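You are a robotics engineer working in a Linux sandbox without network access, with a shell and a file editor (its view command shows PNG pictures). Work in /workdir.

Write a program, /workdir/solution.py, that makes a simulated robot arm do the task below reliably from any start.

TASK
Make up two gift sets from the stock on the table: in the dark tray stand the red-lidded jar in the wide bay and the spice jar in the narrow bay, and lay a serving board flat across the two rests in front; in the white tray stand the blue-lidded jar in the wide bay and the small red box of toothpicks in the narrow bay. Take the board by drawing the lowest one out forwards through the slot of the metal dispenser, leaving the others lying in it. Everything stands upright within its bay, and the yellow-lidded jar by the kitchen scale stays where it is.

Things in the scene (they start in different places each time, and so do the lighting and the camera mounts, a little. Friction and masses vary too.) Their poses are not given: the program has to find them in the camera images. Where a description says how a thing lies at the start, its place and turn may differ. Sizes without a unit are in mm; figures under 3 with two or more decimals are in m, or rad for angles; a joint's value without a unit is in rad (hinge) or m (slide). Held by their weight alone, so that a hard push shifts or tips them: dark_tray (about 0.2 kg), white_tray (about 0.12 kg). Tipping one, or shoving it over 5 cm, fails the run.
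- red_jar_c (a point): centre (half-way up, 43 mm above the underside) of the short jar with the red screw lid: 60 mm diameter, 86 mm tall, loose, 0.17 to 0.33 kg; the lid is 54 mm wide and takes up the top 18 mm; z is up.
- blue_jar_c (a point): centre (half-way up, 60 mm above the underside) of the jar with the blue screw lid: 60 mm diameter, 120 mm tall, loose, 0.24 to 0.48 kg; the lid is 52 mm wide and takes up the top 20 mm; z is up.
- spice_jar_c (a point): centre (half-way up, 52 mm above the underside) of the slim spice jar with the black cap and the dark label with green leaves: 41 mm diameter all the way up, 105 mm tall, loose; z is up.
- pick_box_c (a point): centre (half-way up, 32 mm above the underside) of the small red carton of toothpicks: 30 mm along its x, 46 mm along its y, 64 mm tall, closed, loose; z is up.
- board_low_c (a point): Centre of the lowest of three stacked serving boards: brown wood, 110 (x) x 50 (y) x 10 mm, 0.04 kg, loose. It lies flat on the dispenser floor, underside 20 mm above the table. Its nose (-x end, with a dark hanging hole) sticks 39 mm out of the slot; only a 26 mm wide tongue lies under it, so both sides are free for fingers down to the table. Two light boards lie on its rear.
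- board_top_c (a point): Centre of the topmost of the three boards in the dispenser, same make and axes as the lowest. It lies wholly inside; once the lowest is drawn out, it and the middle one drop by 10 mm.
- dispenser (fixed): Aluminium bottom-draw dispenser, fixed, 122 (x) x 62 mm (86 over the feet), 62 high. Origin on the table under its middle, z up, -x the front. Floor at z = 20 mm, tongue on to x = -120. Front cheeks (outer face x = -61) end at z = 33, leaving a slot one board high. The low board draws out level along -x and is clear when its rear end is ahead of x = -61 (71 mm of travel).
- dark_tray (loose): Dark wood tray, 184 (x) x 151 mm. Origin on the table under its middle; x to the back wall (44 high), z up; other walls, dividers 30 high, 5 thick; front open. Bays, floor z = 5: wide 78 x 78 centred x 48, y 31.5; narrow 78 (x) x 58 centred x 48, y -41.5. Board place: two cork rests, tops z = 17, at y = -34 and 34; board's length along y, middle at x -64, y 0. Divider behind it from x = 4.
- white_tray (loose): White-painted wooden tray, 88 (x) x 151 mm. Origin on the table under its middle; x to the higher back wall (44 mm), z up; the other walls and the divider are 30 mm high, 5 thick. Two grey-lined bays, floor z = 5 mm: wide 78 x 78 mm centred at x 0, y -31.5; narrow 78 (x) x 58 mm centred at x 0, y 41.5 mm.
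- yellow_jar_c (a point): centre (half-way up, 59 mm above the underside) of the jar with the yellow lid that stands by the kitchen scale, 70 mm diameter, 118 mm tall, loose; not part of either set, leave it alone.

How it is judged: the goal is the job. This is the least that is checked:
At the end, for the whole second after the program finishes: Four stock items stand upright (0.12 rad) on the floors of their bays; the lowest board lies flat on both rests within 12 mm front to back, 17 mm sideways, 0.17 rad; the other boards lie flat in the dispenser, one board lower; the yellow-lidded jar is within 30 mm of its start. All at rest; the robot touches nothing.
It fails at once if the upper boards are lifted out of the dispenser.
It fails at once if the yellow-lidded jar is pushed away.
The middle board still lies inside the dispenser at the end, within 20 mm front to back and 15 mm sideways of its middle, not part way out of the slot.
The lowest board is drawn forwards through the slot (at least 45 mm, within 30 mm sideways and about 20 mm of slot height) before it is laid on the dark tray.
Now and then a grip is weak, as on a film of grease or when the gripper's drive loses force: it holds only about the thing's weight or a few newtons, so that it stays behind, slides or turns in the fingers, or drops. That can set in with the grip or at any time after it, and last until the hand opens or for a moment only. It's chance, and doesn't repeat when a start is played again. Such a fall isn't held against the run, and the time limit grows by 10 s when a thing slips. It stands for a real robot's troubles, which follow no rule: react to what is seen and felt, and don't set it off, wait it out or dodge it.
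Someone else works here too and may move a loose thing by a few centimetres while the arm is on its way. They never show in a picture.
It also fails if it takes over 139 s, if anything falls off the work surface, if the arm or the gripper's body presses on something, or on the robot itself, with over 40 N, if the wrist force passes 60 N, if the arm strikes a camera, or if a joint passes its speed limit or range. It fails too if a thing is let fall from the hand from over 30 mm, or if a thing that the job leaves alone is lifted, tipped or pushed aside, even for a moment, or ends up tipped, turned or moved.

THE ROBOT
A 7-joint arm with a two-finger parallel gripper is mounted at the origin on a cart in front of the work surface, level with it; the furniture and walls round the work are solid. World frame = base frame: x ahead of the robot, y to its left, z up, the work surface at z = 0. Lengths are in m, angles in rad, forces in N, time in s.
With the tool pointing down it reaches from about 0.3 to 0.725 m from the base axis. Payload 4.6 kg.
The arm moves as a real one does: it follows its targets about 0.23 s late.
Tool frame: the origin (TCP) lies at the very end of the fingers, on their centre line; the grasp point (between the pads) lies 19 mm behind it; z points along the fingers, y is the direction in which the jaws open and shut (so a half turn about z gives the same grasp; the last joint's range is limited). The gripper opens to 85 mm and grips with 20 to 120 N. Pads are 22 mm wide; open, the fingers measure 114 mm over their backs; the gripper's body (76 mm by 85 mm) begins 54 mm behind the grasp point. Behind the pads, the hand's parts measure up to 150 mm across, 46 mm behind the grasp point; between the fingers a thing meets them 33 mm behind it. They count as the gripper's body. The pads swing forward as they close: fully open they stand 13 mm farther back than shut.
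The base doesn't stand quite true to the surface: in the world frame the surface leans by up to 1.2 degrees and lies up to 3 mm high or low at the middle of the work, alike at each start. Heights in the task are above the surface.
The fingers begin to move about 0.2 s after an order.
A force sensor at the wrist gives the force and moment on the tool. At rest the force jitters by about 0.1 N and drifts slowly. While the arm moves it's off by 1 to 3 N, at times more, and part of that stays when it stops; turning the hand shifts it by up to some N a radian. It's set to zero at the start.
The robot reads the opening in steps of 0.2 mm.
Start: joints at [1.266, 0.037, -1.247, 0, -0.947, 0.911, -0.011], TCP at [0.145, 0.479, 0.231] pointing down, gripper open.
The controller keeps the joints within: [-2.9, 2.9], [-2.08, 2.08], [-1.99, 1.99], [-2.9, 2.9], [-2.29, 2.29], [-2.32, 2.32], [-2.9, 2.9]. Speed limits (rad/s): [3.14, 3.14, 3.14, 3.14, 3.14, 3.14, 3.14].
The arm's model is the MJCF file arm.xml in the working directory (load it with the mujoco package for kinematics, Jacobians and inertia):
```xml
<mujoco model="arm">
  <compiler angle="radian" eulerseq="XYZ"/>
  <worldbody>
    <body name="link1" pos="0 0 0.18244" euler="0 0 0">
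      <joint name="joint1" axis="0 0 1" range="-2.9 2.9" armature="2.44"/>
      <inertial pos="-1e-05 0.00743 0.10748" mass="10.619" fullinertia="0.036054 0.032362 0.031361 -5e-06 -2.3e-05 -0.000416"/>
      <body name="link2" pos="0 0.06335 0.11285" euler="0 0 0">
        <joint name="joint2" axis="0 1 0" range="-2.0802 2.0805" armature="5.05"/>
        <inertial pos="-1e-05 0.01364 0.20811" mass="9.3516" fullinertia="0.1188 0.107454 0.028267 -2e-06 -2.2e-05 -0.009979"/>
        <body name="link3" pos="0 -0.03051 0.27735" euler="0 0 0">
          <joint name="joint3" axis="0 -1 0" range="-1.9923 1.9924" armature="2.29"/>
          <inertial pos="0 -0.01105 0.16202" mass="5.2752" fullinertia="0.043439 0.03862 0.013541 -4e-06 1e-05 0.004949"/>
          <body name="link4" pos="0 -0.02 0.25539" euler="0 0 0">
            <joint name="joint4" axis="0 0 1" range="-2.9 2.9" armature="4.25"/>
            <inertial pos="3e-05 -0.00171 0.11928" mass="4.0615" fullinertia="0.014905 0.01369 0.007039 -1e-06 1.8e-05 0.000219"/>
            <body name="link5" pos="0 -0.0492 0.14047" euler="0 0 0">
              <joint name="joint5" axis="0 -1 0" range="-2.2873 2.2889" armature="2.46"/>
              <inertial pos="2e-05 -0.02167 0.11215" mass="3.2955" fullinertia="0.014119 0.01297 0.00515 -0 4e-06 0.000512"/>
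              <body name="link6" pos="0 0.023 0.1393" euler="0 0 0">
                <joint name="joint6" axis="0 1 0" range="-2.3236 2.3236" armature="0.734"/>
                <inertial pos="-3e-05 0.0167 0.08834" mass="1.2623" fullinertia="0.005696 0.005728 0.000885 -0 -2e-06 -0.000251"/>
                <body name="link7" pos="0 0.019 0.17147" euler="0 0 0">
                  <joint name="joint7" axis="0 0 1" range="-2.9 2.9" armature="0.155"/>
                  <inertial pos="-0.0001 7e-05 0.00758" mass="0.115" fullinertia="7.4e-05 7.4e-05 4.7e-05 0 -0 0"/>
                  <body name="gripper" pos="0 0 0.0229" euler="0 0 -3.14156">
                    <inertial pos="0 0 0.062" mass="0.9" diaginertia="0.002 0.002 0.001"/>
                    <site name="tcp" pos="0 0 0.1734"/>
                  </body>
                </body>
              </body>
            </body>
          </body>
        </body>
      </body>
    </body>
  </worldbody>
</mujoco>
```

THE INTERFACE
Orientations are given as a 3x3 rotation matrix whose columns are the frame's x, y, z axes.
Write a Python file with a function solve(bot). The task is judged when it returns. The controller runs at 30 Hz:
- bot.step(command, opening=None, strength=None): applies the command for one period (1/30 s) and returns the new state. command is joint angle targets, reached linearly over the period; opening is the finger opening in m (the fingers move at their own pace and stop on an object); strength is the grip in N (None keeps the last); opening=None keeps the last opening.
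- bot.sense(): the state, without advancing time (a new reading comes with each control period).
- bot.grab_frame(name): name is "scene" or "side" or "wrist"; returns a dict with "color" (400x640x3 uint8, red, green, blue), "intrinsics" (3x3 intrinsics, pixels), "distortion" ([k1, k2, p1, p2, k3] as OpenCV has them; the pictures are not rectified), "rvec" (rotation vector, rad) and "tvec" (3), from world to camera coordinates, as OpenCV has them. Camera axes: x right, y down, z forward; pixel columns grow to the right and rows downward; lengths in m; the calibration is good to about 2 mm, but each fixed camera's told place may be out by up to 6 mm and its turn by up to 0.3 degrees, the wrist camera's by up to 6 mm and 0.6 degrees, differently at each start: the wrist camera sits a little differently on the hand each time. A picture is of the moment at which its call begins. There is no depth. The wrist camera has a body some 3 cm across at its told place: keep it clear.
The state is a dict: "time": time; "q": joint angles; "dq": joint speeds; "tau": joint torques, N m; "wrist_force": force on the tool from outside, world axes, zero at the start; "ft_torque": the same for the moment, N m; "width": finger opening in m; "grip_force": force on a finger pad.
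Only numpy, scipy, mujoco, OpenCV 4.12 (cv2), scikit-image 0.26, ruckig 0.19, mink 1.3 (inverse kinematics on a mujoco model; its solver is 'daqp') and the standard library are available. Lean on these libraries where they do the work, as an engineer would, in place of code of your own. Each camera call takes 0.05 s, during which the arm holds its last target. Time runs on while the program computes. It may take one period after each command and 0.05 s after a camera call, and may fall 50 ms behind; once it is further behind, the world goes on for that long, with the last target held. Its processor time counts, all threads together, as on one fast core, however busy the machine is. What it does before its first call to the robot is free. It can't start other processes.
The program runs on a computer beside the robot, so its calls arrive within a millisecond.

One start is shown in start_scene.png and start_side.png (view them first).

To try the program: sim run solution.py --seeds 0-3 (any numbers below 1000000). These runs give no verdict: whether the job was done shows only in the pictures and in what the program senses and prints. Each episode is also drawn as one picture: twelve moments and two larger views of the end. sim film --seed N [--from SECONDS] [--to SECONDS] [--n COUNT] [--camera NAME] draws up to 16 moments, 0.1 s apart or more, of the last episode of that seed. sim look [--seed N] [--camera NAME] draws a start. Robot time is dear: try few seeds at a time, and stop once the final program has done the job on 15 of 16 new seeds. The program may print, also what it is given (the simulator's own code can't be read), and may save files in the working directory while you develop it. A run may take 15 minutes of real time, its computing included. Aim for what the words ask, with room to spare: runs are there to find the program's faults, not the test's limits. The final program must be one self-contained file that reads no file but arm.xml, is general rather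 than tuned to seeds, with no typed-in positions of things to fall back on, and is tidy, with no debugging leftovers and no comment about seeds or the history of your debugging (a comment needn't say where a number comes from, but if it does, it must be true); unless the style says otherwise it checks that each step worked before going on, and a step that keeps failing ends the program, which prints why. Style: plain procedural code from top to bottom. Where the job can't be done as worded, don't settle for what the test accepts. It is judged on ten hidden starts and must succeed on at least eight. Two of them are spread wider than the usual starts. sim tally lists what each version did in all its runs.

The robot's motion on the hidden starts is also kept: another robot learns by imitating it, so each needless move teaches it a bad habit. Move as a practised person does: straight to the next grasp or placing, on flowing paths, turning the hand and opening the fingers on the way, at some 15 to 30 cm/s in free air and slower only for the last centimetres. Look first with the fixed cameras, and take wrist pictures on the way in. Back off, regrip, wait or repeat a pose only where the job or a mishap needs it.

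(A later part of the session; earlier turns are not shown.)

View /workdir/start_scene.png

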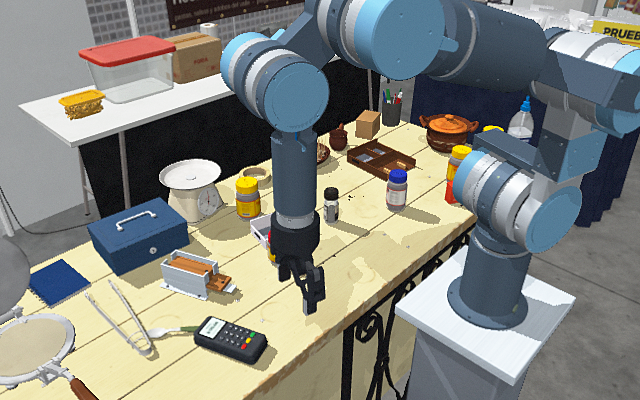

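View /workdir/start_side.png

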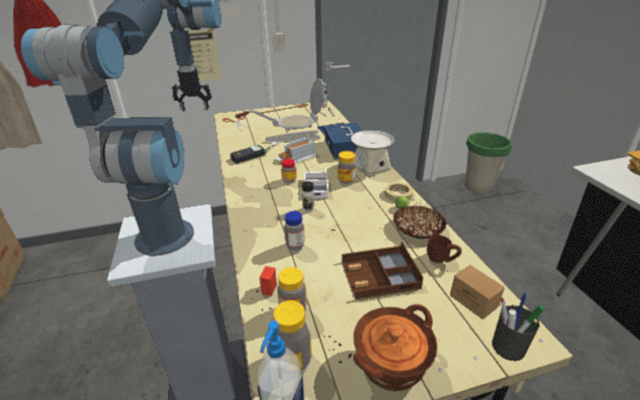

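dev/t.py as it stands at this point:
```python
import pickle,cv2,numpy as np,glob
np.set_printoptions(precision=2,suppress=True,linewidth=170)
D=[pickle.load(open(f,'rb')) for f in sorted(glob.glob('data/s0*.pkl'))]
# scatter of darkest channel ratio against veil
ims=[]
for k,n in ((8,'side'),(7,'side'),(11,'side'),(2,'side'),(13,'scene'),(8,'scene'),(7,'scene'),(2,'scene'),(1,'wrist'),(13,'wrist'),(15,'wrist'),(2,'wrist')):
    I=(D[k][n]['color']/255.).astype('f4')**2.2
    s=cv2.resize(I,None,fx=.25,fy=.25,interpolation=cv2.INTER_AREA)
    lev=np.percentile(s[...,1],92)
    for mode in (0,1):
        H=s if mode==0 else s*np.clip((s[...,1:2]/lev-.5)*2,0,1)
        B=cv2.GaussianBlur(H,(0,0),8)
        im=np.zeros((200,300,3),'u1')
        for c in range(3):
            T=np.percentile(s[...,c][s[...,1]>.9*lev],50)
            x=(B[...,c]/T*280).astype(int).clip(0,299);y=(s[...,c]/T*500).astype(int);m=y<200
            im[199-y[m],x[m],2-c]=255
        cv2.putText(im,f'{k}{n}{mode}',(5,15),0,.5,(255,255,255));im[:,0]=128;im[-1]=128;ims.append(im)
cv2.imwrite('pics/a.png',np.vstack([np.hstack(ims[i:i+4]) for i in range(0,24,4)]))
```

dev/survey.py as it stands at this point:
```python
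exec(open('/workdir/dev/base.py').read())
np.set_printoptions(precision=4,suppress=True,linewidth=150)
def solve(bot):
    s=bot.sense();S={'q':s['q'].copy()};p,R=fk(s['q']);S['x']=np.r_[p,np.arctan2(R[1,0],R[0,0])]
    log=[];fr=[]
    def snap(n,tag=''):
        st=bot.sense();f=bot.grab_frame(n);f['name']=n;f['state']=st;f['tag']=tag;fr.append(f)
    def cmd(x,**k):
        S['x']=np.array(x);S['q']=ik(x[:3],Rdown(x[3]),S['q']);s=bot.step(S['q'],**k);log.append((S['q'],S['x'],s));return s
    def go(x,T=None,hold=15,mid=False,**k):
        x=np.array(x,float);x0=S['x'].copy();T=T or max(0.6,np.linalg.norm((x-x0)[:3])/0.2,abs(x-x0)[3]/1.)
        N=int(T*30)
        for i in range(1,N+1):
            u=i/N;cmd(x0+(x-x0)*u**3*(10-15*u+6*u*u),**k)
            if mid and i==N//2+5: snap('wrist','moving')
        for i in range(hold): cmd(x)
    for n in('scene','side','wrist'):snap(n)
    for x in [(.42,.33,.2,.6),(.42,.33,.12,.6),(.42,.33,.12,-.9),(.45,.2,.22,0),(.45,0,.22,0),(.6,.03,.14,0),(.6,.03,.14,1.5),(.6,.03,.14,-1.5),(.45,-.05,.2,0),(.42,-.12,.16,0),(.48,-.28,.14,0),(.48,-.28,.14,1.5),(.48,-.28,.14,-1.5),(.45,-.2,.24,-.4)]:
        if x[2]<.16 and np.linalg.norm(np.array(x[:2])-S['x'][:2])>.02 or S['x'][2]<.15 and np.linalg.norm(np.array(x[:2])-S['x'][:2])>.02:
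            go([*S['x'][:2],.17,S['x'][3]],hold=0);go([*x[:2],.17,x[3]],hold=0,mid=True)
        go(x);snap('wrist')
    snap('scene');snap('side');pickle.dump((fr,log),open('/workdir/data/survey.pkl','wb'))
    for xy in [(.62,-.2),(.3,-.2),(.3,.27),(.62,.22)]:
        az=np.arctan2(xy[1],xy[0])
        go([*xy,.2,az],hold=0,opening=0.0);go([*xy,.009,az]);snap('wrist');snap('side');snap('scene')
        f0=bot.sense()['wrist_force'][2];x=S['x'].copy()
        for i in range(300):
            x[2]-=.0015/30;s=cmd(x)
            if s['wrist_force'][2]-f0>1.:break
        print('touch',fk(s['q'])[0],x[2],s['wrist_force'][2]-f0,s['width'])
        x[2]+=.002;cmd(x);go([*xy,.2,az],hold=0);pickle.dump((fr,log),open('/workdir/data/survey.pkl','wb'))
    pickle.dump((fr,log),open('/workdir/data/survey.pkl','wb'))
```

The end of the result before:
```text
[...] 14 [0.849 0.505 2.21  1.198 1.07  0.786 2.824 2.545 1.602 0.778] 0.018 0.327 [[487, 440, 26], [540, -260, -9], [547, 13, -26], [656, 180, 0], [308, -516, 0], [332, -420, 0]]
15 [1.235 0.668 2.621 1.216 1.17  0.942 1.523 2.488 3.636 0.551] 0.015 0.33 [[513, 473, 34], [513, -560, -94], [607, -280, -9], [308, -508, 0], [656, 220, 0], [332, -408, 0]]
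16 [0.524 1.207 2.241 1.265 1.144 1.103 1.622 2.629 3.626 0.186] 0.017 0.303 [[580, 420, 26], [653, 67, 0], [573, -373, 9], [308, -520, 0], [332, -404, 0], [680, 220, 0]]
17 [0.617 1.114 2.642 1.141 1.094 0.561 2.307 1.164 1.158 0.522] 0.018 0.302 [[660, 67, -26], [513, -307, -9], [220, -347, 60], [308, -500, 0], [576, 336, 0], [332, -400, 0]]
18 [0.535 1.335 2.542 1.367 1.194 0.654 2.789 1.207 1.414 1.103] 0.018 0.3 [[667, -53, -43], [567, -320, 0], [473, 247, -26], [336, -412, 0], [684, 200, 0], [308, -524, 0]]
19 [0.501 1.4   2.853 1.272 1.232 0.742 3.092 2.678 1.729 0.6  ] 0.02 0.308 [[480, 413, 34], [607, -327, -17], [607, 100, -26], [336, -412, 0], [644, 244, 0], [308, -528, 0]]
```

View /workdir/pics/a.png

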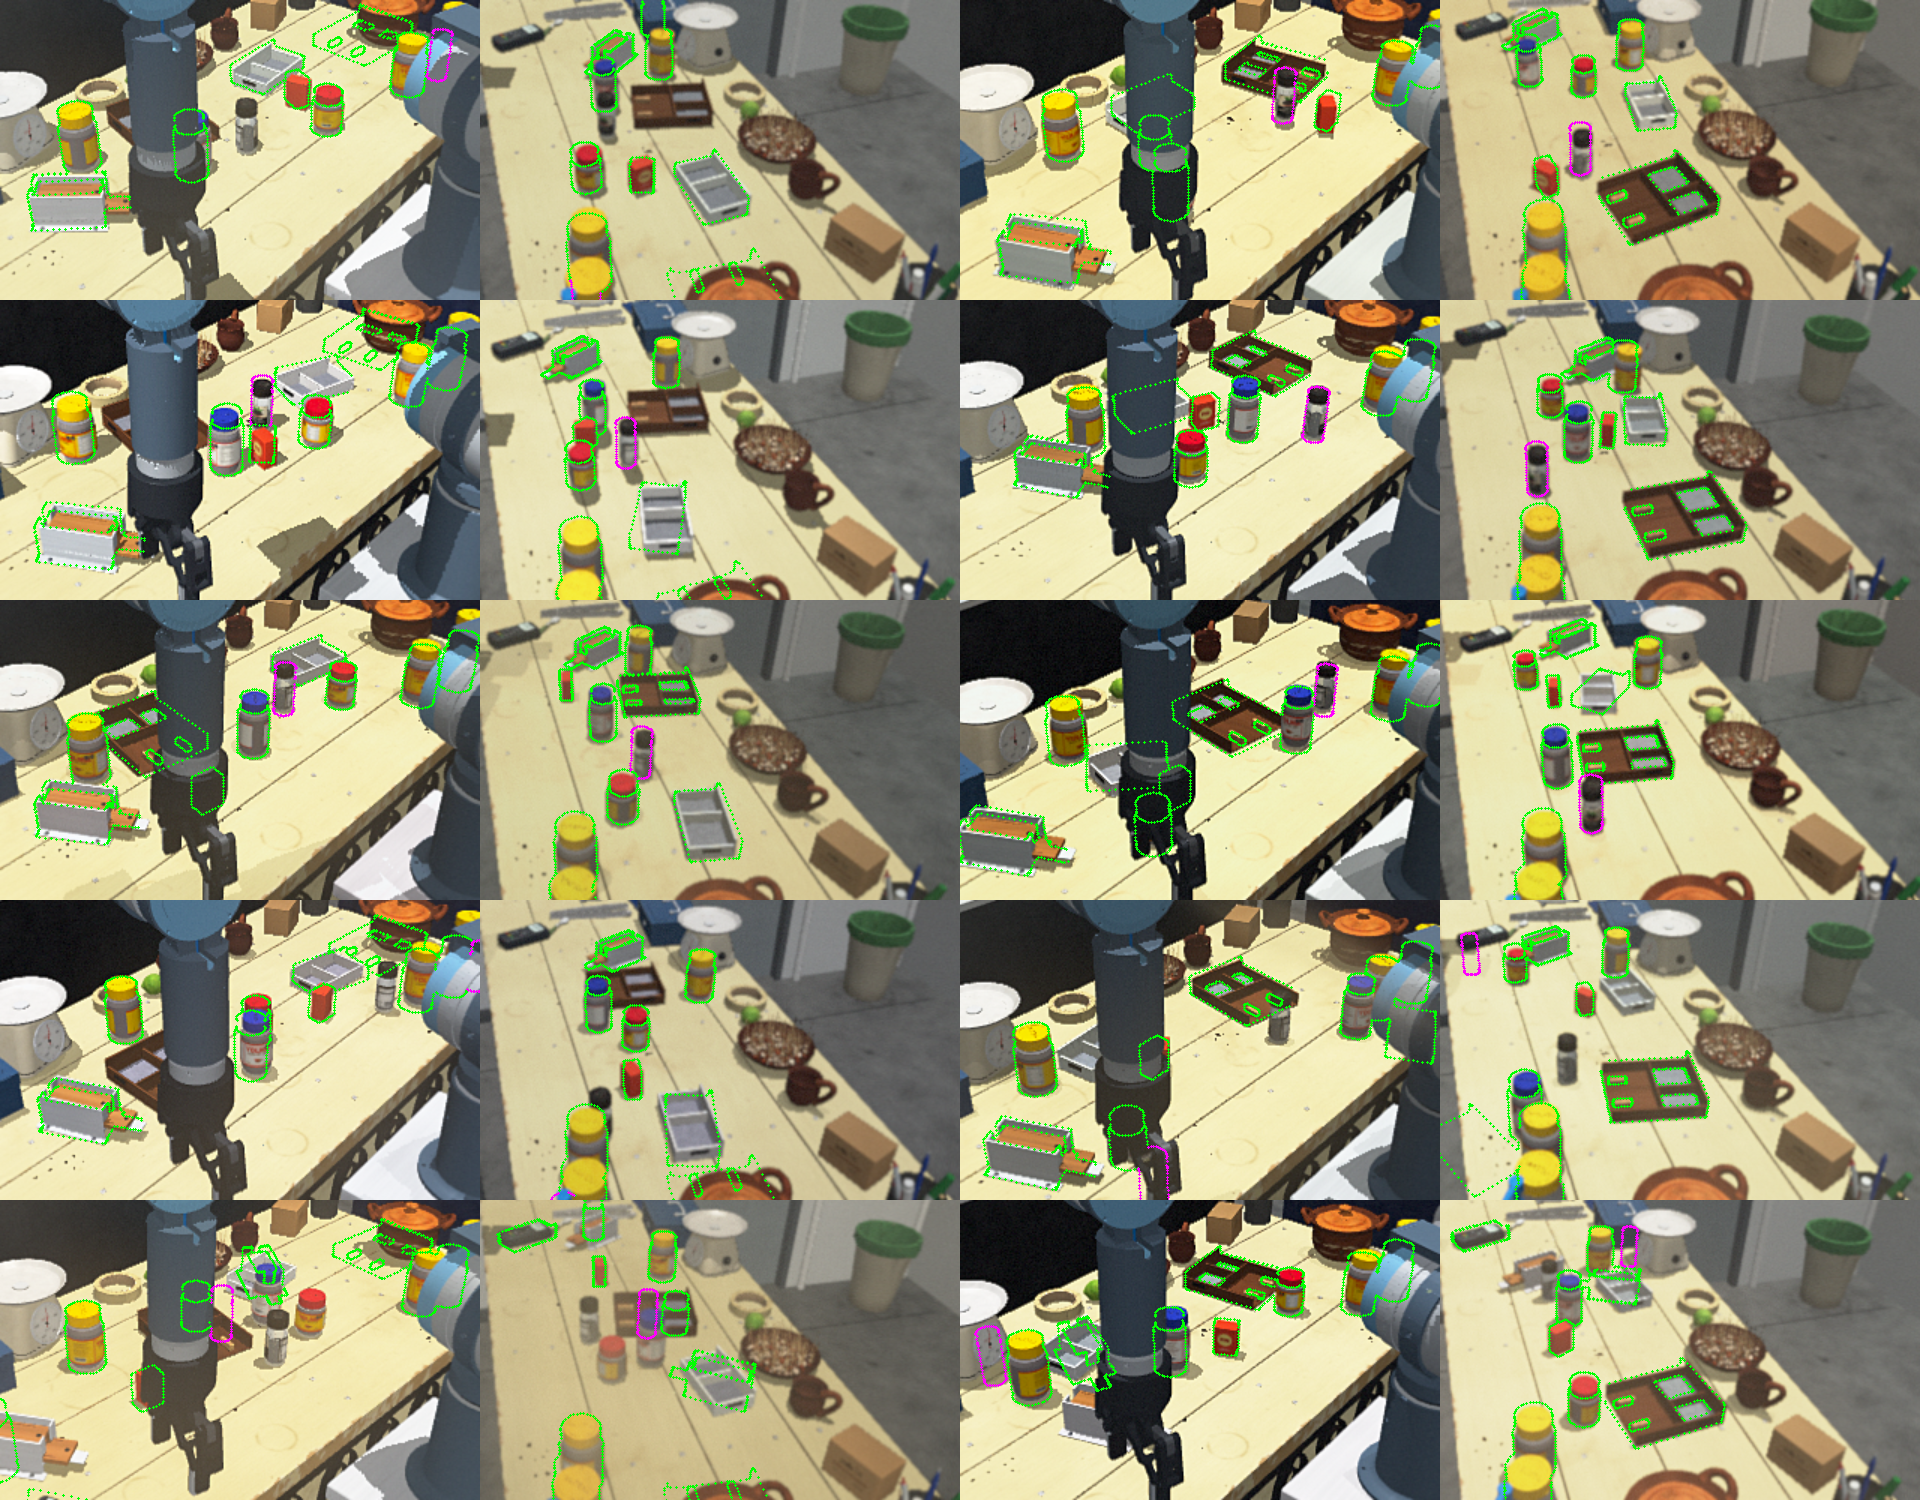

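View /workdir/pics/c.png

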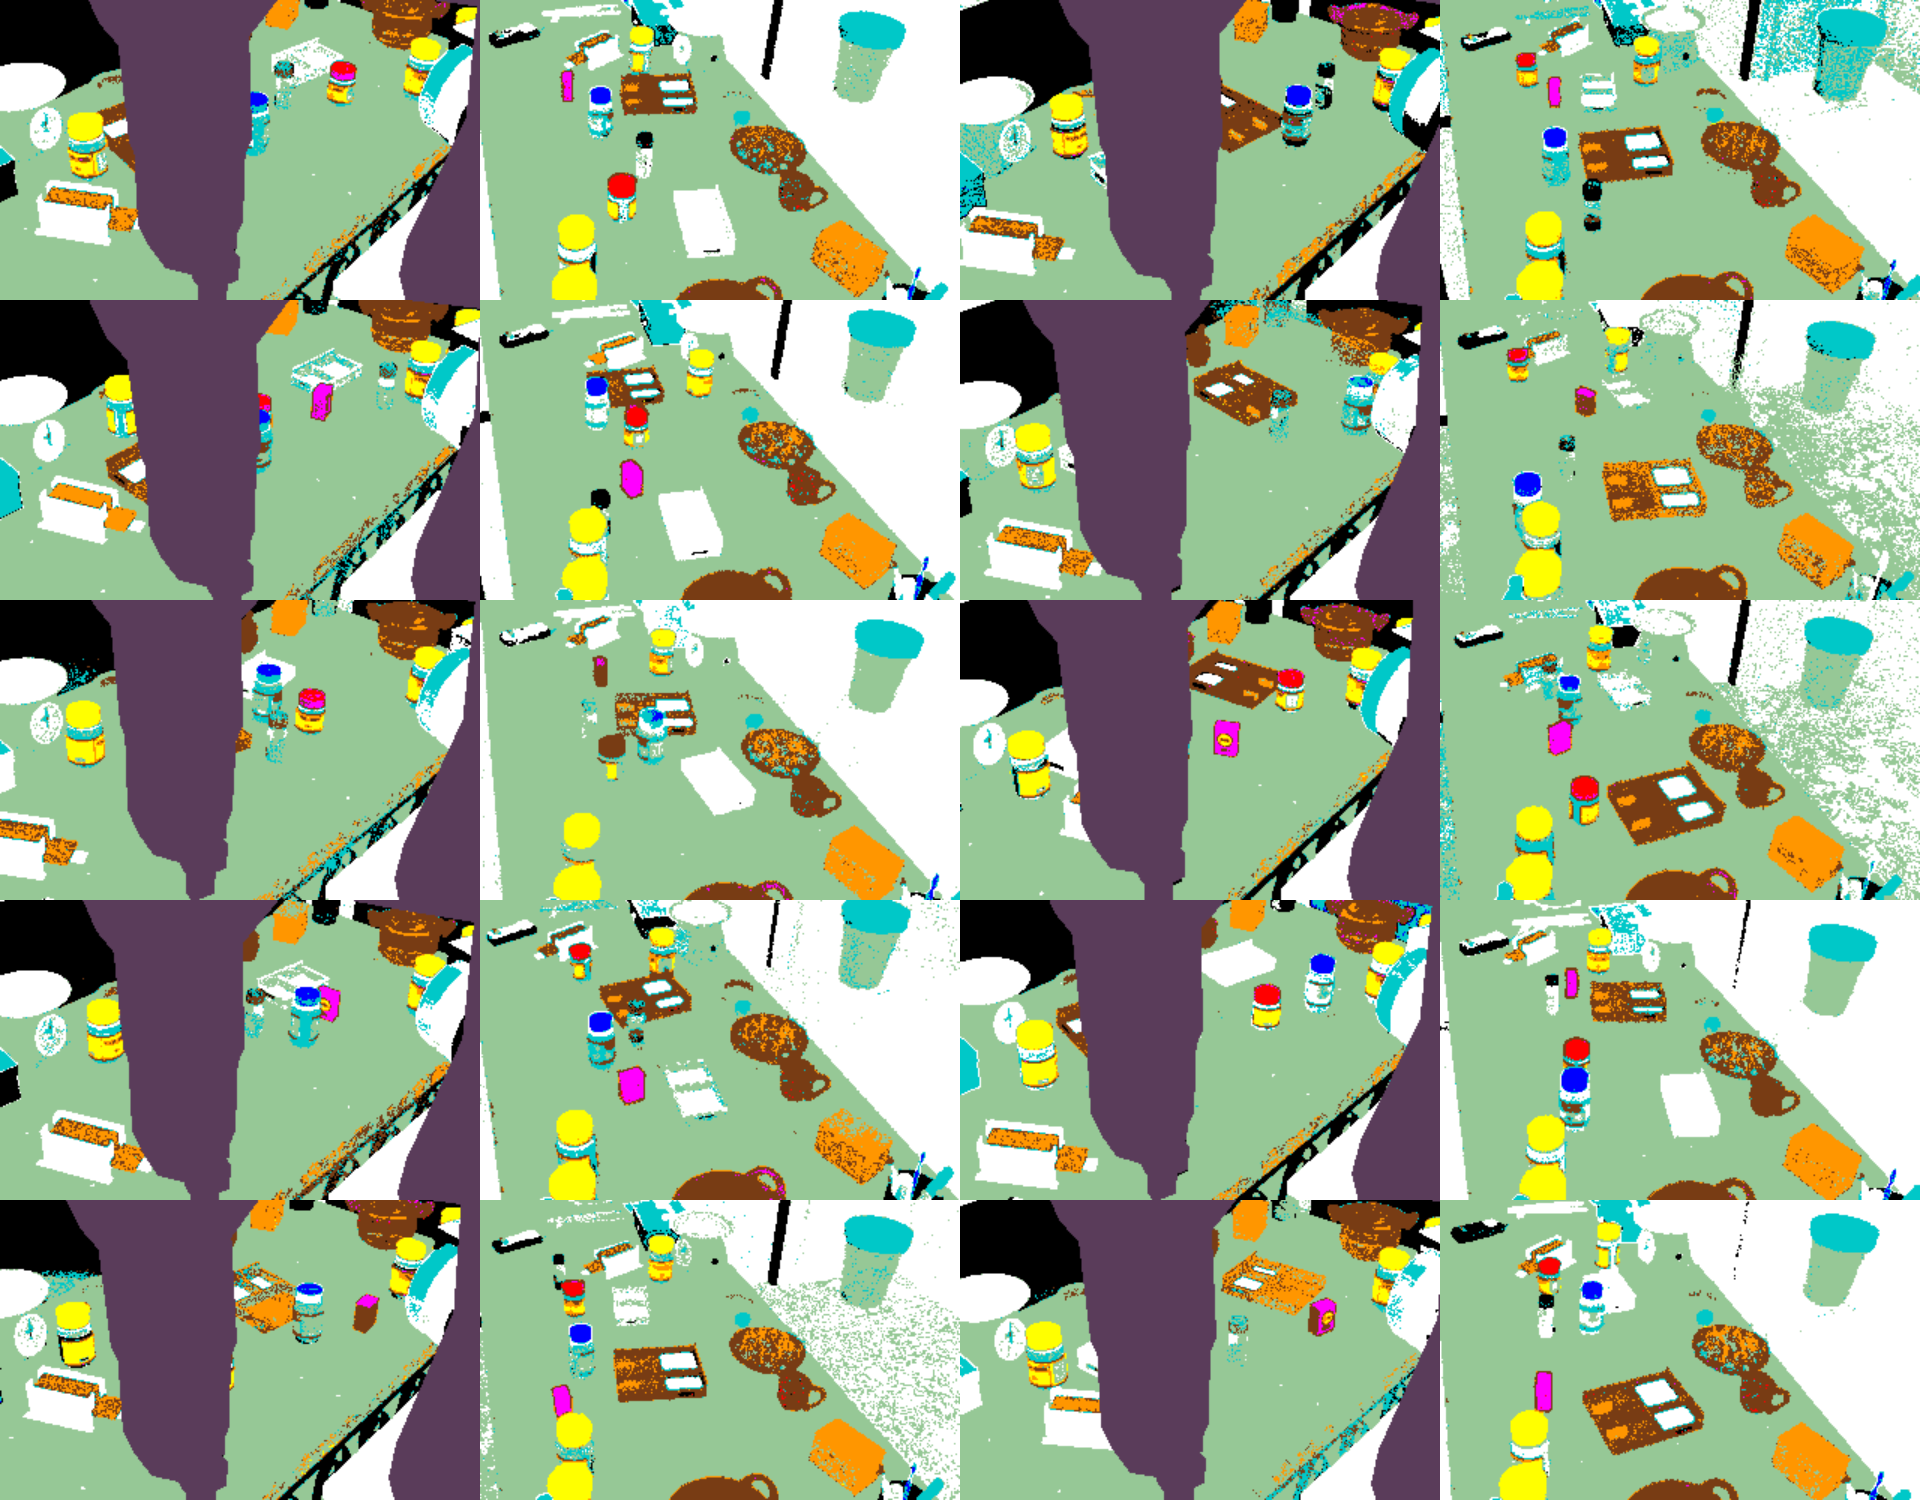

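```bash
cd /workdir; cat > dev/t.py <<'E'
import pickle,cv2,numpy as np,glob
np.set_printoptions(precision=3,suppress=True,linewidth=170)
D=[pickle.load(open(f,'rb')) for f in sorted(glob.glob('data/s0*.pkl'))]
mask=np.max([cv2.blur(d['wrist']['color'],(5,5)).max(2) for d in D],0)<90
mask[:270]=0;mask=cv2.erode(mask.astype('u1'),np.ones((7,7)))>0
mask=mask[2::4,2::4]
def srgb(x): x=x/255.; return np.where(x<.04045,x/12.92,((x+.055)/1.055)**2.4).astype('f4')
for k in (1,9,13,15,18,4,14):
    I=cv2.resize(srgb(D[k]['wrist']['color']),None,fx=.25,fy=.25,interpolation=cv2.INTER_AREA);res=[]
    lev=np.percentile(I[...,1],92)
    for mode in 'cl':
      for t in (0,.1,.2,.3,.4,.5,.6,.7,.8,.9):
        for s in (5,6,7,8,10,12):
            H=np.maximum(I-t*lev,0) if mode=='c' else I*np.maximum(1-t*lev/np.maximum(I[...,1:2],1e-3),0)
            B=cv2.GaussianBlur(H,(0,0),s)[mask];y=I[mask]
            # each pixel: grey albedo * fixed tint + k*B
            tint=np.median(y[B[:,1]<np.percentile(B[:,1],30)],0);tint/=np.linalg.norm(tint)
            P=np.eye(3)-np.outer(tint,tint);a=(B@P).ravel();b=(y@P).ravel();kk=a@b/(a@a)
            res.append((round(float(np.std(b-kk*a))*1e4,2),mode,t,s,round(float(kk),3)))
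    print(k,round(lev,2),sorted(res)[:4])
E
python dev/t.py
```

```text
1 0.54 [(6.52, 'c', 0.3, 10, 0.165), (6.8, 'c', 0.3, 8, 0.206), (7.69, 'c', 0.2, 8, 0.183), (7.73, 'c', 0.3, 12, 0.137)]
9 0.58 [(5.96, 'c', 0, 7, 0.152), (5.98, 'c', 0.2, 8, 0.168), (6.09, 'c', 0, 6, 0.184), (6.09, 'c', 0.1, 8, 0.154)]
13 0.53 [(7.27, 'c', 0.3, 8, 0.245), (7.28, 'c', 0.3, 10, 0.195), (8.1, 'c', 0.3, 7, 0.287), (8.15, 'c', 0.2, 8, 0.225)]
15 0.61 [(6.17, 'c', 0, 8, 0.128), (6.37, 'c', 0, 7, 0.147), (6.47, 'c', 0.3, 10, 0.122), (6.48, 'c', 0.1, 8, 0.146)]
18 0.58 [(7.81, 'c', 0, 7, 0.197), (8.26, 'c', 0, 8, 0.177), (8.29, 'c', 0, 6, 0.225), (8.41, 'c', 0.1, 8, 0.206)]
4 0.69 [(5.53, 'c', 0.3, 8, 0.113), (5.62, 'c', 0.2, 8, 0.105), (5.67, 'c', 0, 7, 0.098), (5.78, 'c', 0.1, 8, 0.098)]
14 0.64 [(7.15, 'c', 0, 6, 0.1), (7.25, 'c', 0, 7, 0.082), (7.32, 'c', 0.1, 7, 0.096), (7.36, 'c', 0, 5, 0.123)]
numpy/_core/fromnumeric.py:3860: RuntimeWarning: Mean of empty slice.
  return _methods._mean(a, axis=axis, dtype=dtype,
numpy/_core/_methods.py:136: RuntimeWarning: invalid value encountered in divide
  ret = um.true_divide(
```

```bash
cd /workdir; cat > dev/t.py <<'E'
import pickle,cv2,numpy as np,glob
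np.set_printoptions(precision=3,suppress=True,linewidth=170)
D=[pickle.load(open(f,'rb')) for f in sorted(glob.glob('data/s0*.pkl'))]
ims=[]
for k,n in ((8,'side'),(7,'side'),(11,'side'),(13,'scene'),(7,'scene'),(12,'scene')):
    I=(D[k][n]['color']/255.).astype('f4')**2.2
    s=cv2.resize(I,None,fx=.25,fy=.25,interpolation=cv2.INTER_AREA)
    lev=np.percentile(s[...,1],92)
    row=[]
    for t in (None,.25,.45,.65):
        J=I
        if t:
            B=cv2.GaussianBlur(np.maximum(s-t*lev,0),(0,0),8);m=B[...,1]>.45*B[...,1].max()
            r=(s[m]-.006*lev)/np.maximum(B[m],1e-4);kk=np.percentile(r,.5,axis=0);print(k,n,t,kk)
            J=np.maximum(I-kk[:2].min()*cv2.resize(B,None,fx=4,fy=4),0)
        row.append(cv2.resize((J**(1/2.2)*255).astype('u1')[120:320,190:510,::-1],None,fx=1.5,fy=1.5))
    ims.append(np.hstack(row))
cv2.imwrite('pics/a.png',np.vstack(ims))
E
python dev/t.py
```

View /workdir/pics/a.png

```text
8 side 0.25 [0.199 0.215 0.343]
8 side 0.45 [0.327 0.324 1.438]
8 side 0.65 [0.64  0.698 4.416]
7 side 0.25 [0.035 0.079 0.077]
7 side 0.45 [0.049 0.105 0.159]
7 side 0.65 [0.081 0.179 1.079]
11 side 0.25 [0.22  0.251 0.343]
11 side 0.45 [0.306 0.36  0.909]
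11 side 0.65 [0.473 0.596 3.981]
13 scene 0.25 [0.082 0.209 0.038]
13 scene 0.45 [0.132 0.308 0.102]
13 scene 0.65 [0.227 0.515 1.368]
7 scene 0.25 [0.078 0.067 0.065]
7 scene 0.45 [0.108 0.093 0.124]
7 scene 0.65 [0.167 0.153 0.351]
12 scene 0.25 [-0.005 -0.004 -0.003]
12 scene 0.45 [-0.006 -0.005 -0.007]
12 scene 0.65 [-0.01  -0.011 -0.031]
```

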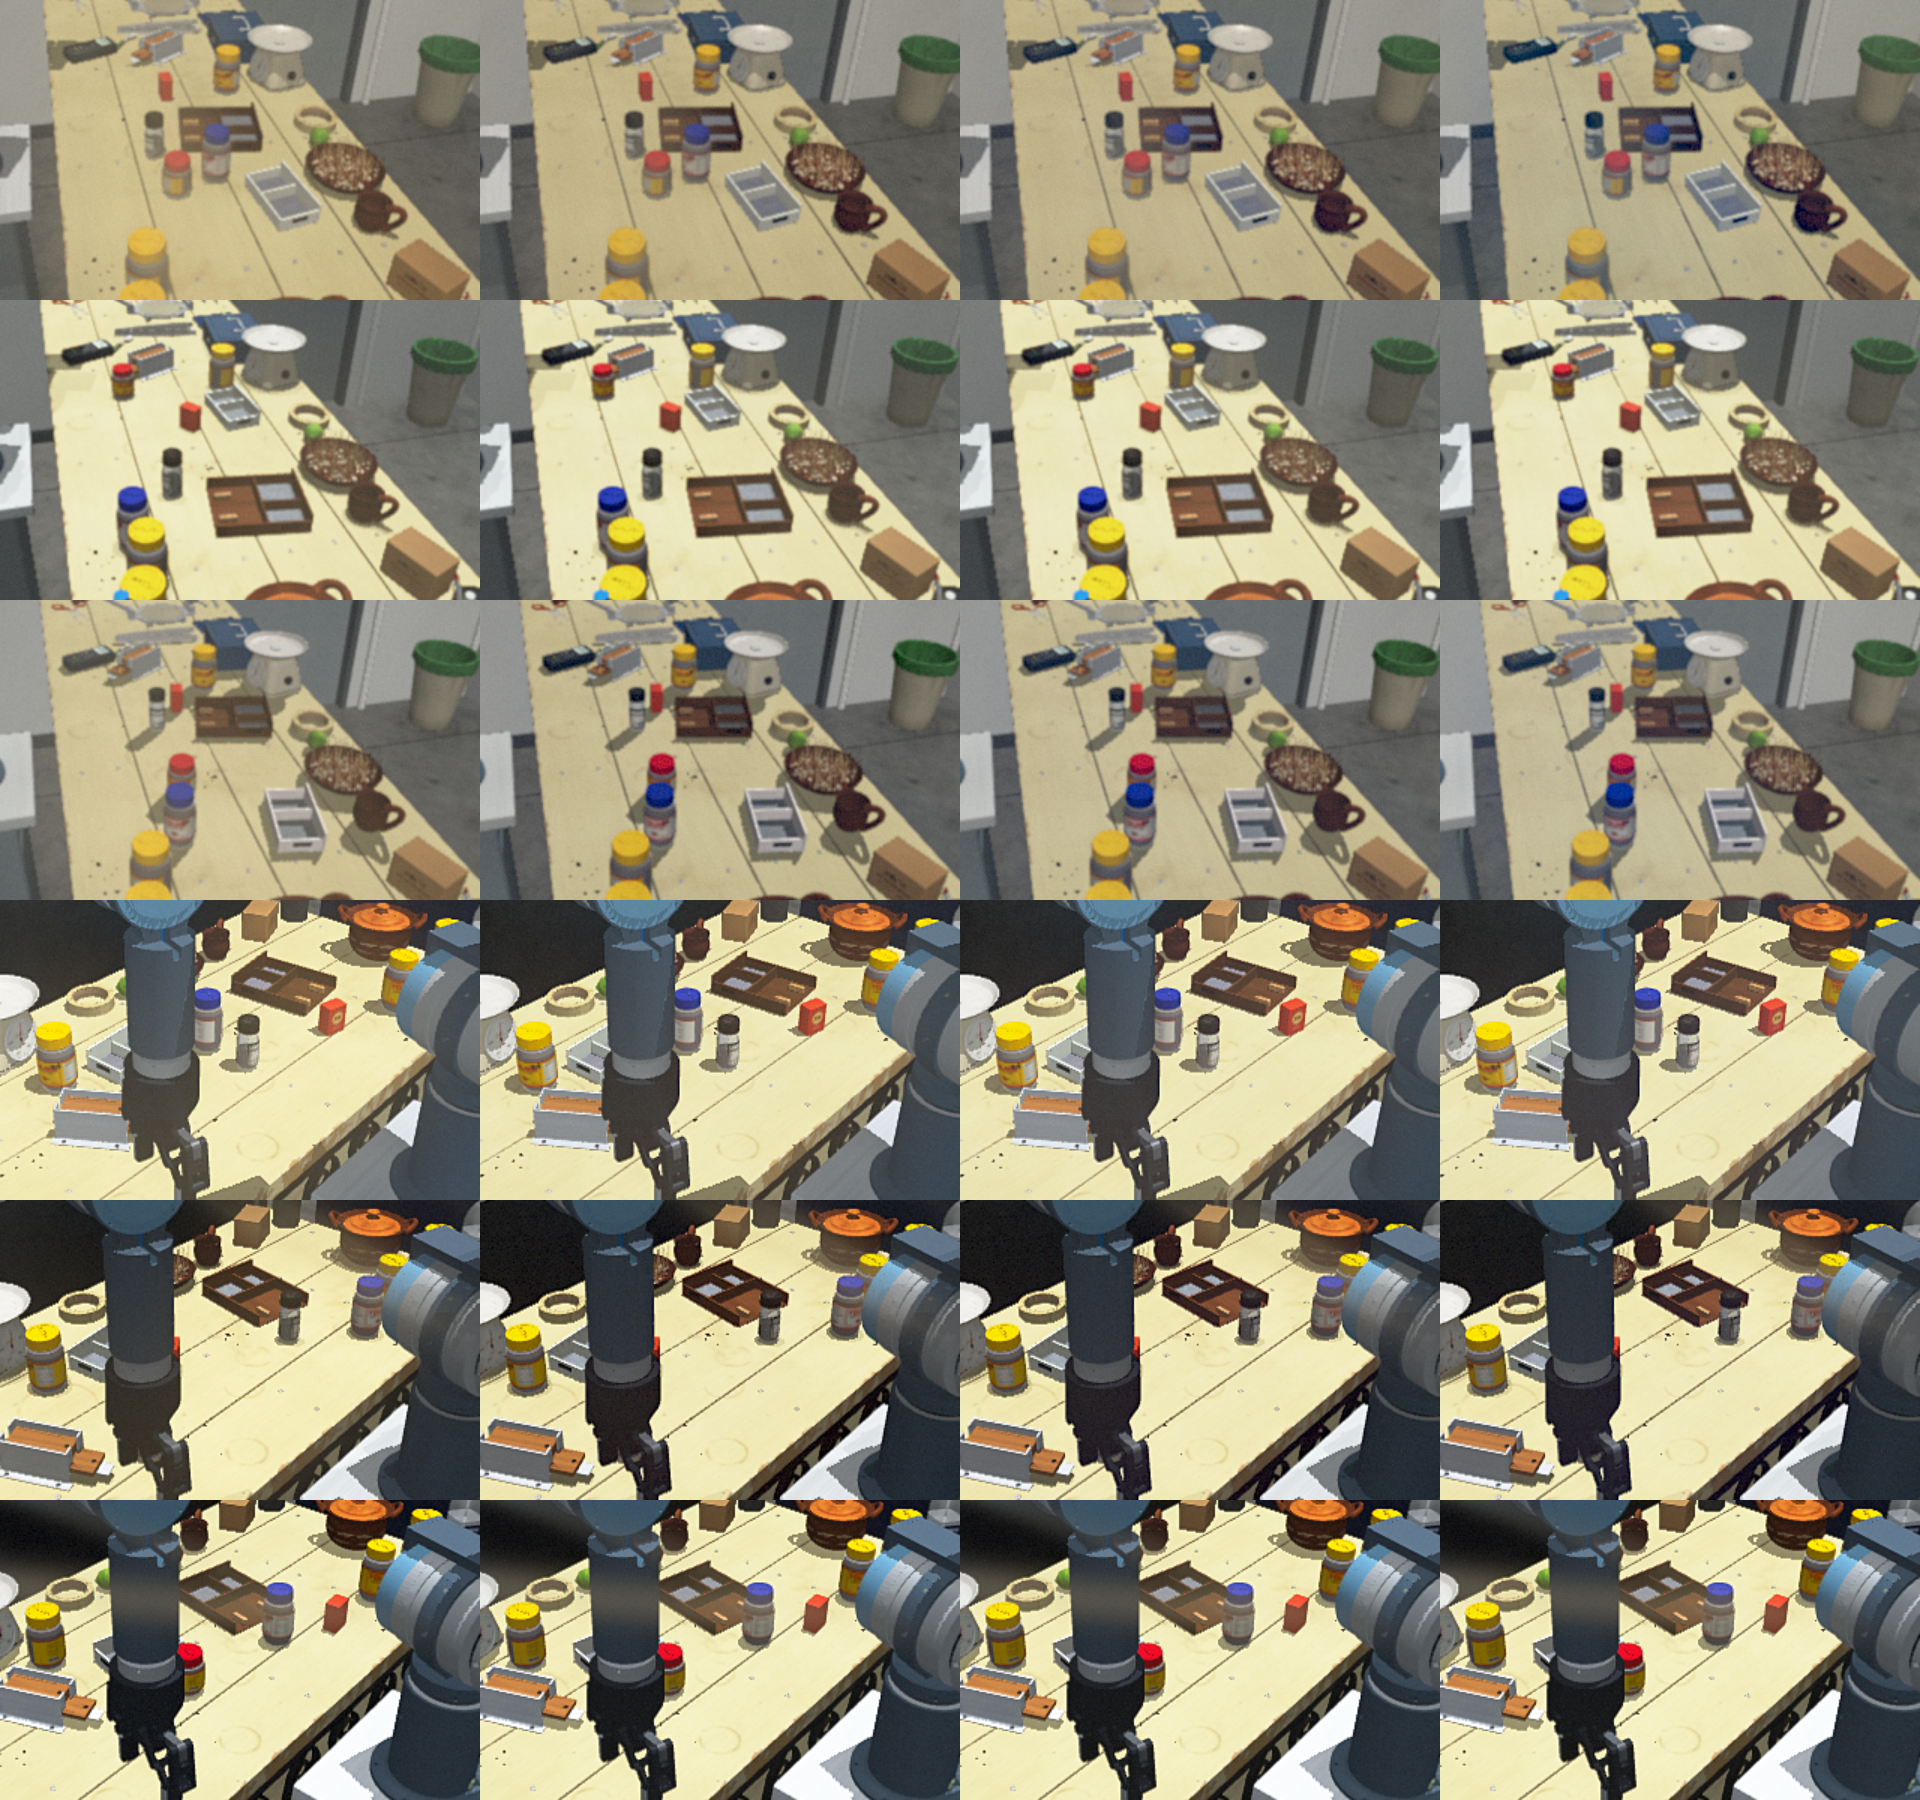

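```bash
cd /workdir; cat > dev/t.py <<'E'
import pickle,cv2,numpy as np,glob
np.set_printoptions(precision=3,suppress=True,linewidth=170)
fr,log=pickle.load(open('data/survey.pkl','rb'))
w=[f['color'] for f in fr if f['name']=='wrist' and f['tag']==''][1:]
def c(im,x,y,r=3): return ((im[y-r:y+r+1,x-r:x+r+1]/255.)**2.2).mean((0,1))
def rep(im,t,**k):
    T=c(im,*t,6);print('table',T)
    for n,p in k.items():print('  ',n,c(im,*p,2)/T)
rep(w[2],(260,60),board=(230,190),tongue=(378,200),wall=(240,135),shadow=(450,80),hand=(130,360))
rep(w[5],(180,180),floor=(300,200),rest=(262,215),liner=(290,90),yellow=(30,70),shadow=(500,200))
rep(w[7],(450,220),box=(580,160),boxside=(530,145),blue=(530,265),bluebody=(470,205),blueside=(505,222),bluesh=(490,232))
rep(w[9],(300,280),red=(375,250),blue=(50,170),box=(205,210),cap=(312,82),cap2=(312,130),white=(520,25),liner=(570,110),wall=(532,90))
rep(w[10],(320,60),white=(330,104),liner=(315,160),linersh=(420,195),capside=(90,195),spbody=(140,180),redlabel=(200,255))
D=[pickle.load(open(f,'rb')) for f in sorted(glob.glob('data/s0*.pkl'))]
rep(D[2]['scene']['color'],(400,250),red=(382,191),blue=(319,197),box=(345,210),cap=(344,179),yel=(219,190),board=(222,264),disp=(215,283))
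rep(D[2]['side']['color'],(260,240),red=(288,232),blue=(296,189),box=(289,215),cap=(319,214),yel=(287,284),tray=(333,203),white=(343,275))
E
python dev/t.py
```

```text
table [0.326 0.281 0.143]
   board [0.79  0.378 0.125]
   tongue [0.964 1.141 2.211]
   wall [0.213 0.251 0.487]
   shadow [0.286 0.286 0.267]
   hand [0.007 0.009 0.021]
table [0.481 0.421 0.227]
   floor [0.26  0.093 0.047]
   rest [0.88  0.555 0.333]
   liner [0.375 0.427 0.862]
   yellow [1.327 1.131 0.   ]
   shadow [0.313 0.301 0.274]
table [0.09  0.08  0.065]
   box [6.769 0.504 0.035]
   boxside [1.021 0.057 0.021]
   blue [0.181 0.47  5.284]
   bluebody [0.962 0.924 0.876]
   blueside [2.031 2.017 2.278]
   bluesh [2.302 2.292 2.61 ]
table [0.374 0.327 0.172]
   red [0.977 0.    0.018]
   blue [0.025 0.069 1.416]
   box [1.126 0.065 0.005]
   cap [0.026 0.025 0.038]
   cap2 [0.021 0.021 0.032]
   white [0.228 0.247 0.427]
   liner [0.365 0.418 0.878]
   wall [0.422 0.451 0.788]
table [0.354 0.31  0.163]
   white [0.894 0.968 1.671]
   liner [0.36  0.41  0.854]
   linersh [0.092 0.105 0.222]
   capside [0.003 0.003 0.005]
   spbody [0.136 0.146 0.229]
   redlabel [0.195 0.127 0.   ]
table [0.886 0.826 0.485]
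   red [0.966 0.004 0.042]
   blue [0.03  0.068 1.211]
   box [1.068 0.081 0.032]
   cap [0.031 0.025 0.036]
   yel [1.108 0.96  0.   ]
   board [0.672 0.407 0.434]
   disp [0.639 0.726 1.301]
table [0.822 0.774 0.479]
   red [0.912 0.03  0.086]
   blue [0.032 0.058 0.663]
   box [0.614 0.069 0.058]
   cap [0.045 0.04  0.056]
   yel [1.122 1.024 0.077]
   tray [0.206 0.088 0.066]
   white [0.248 0.26  0.407]
```

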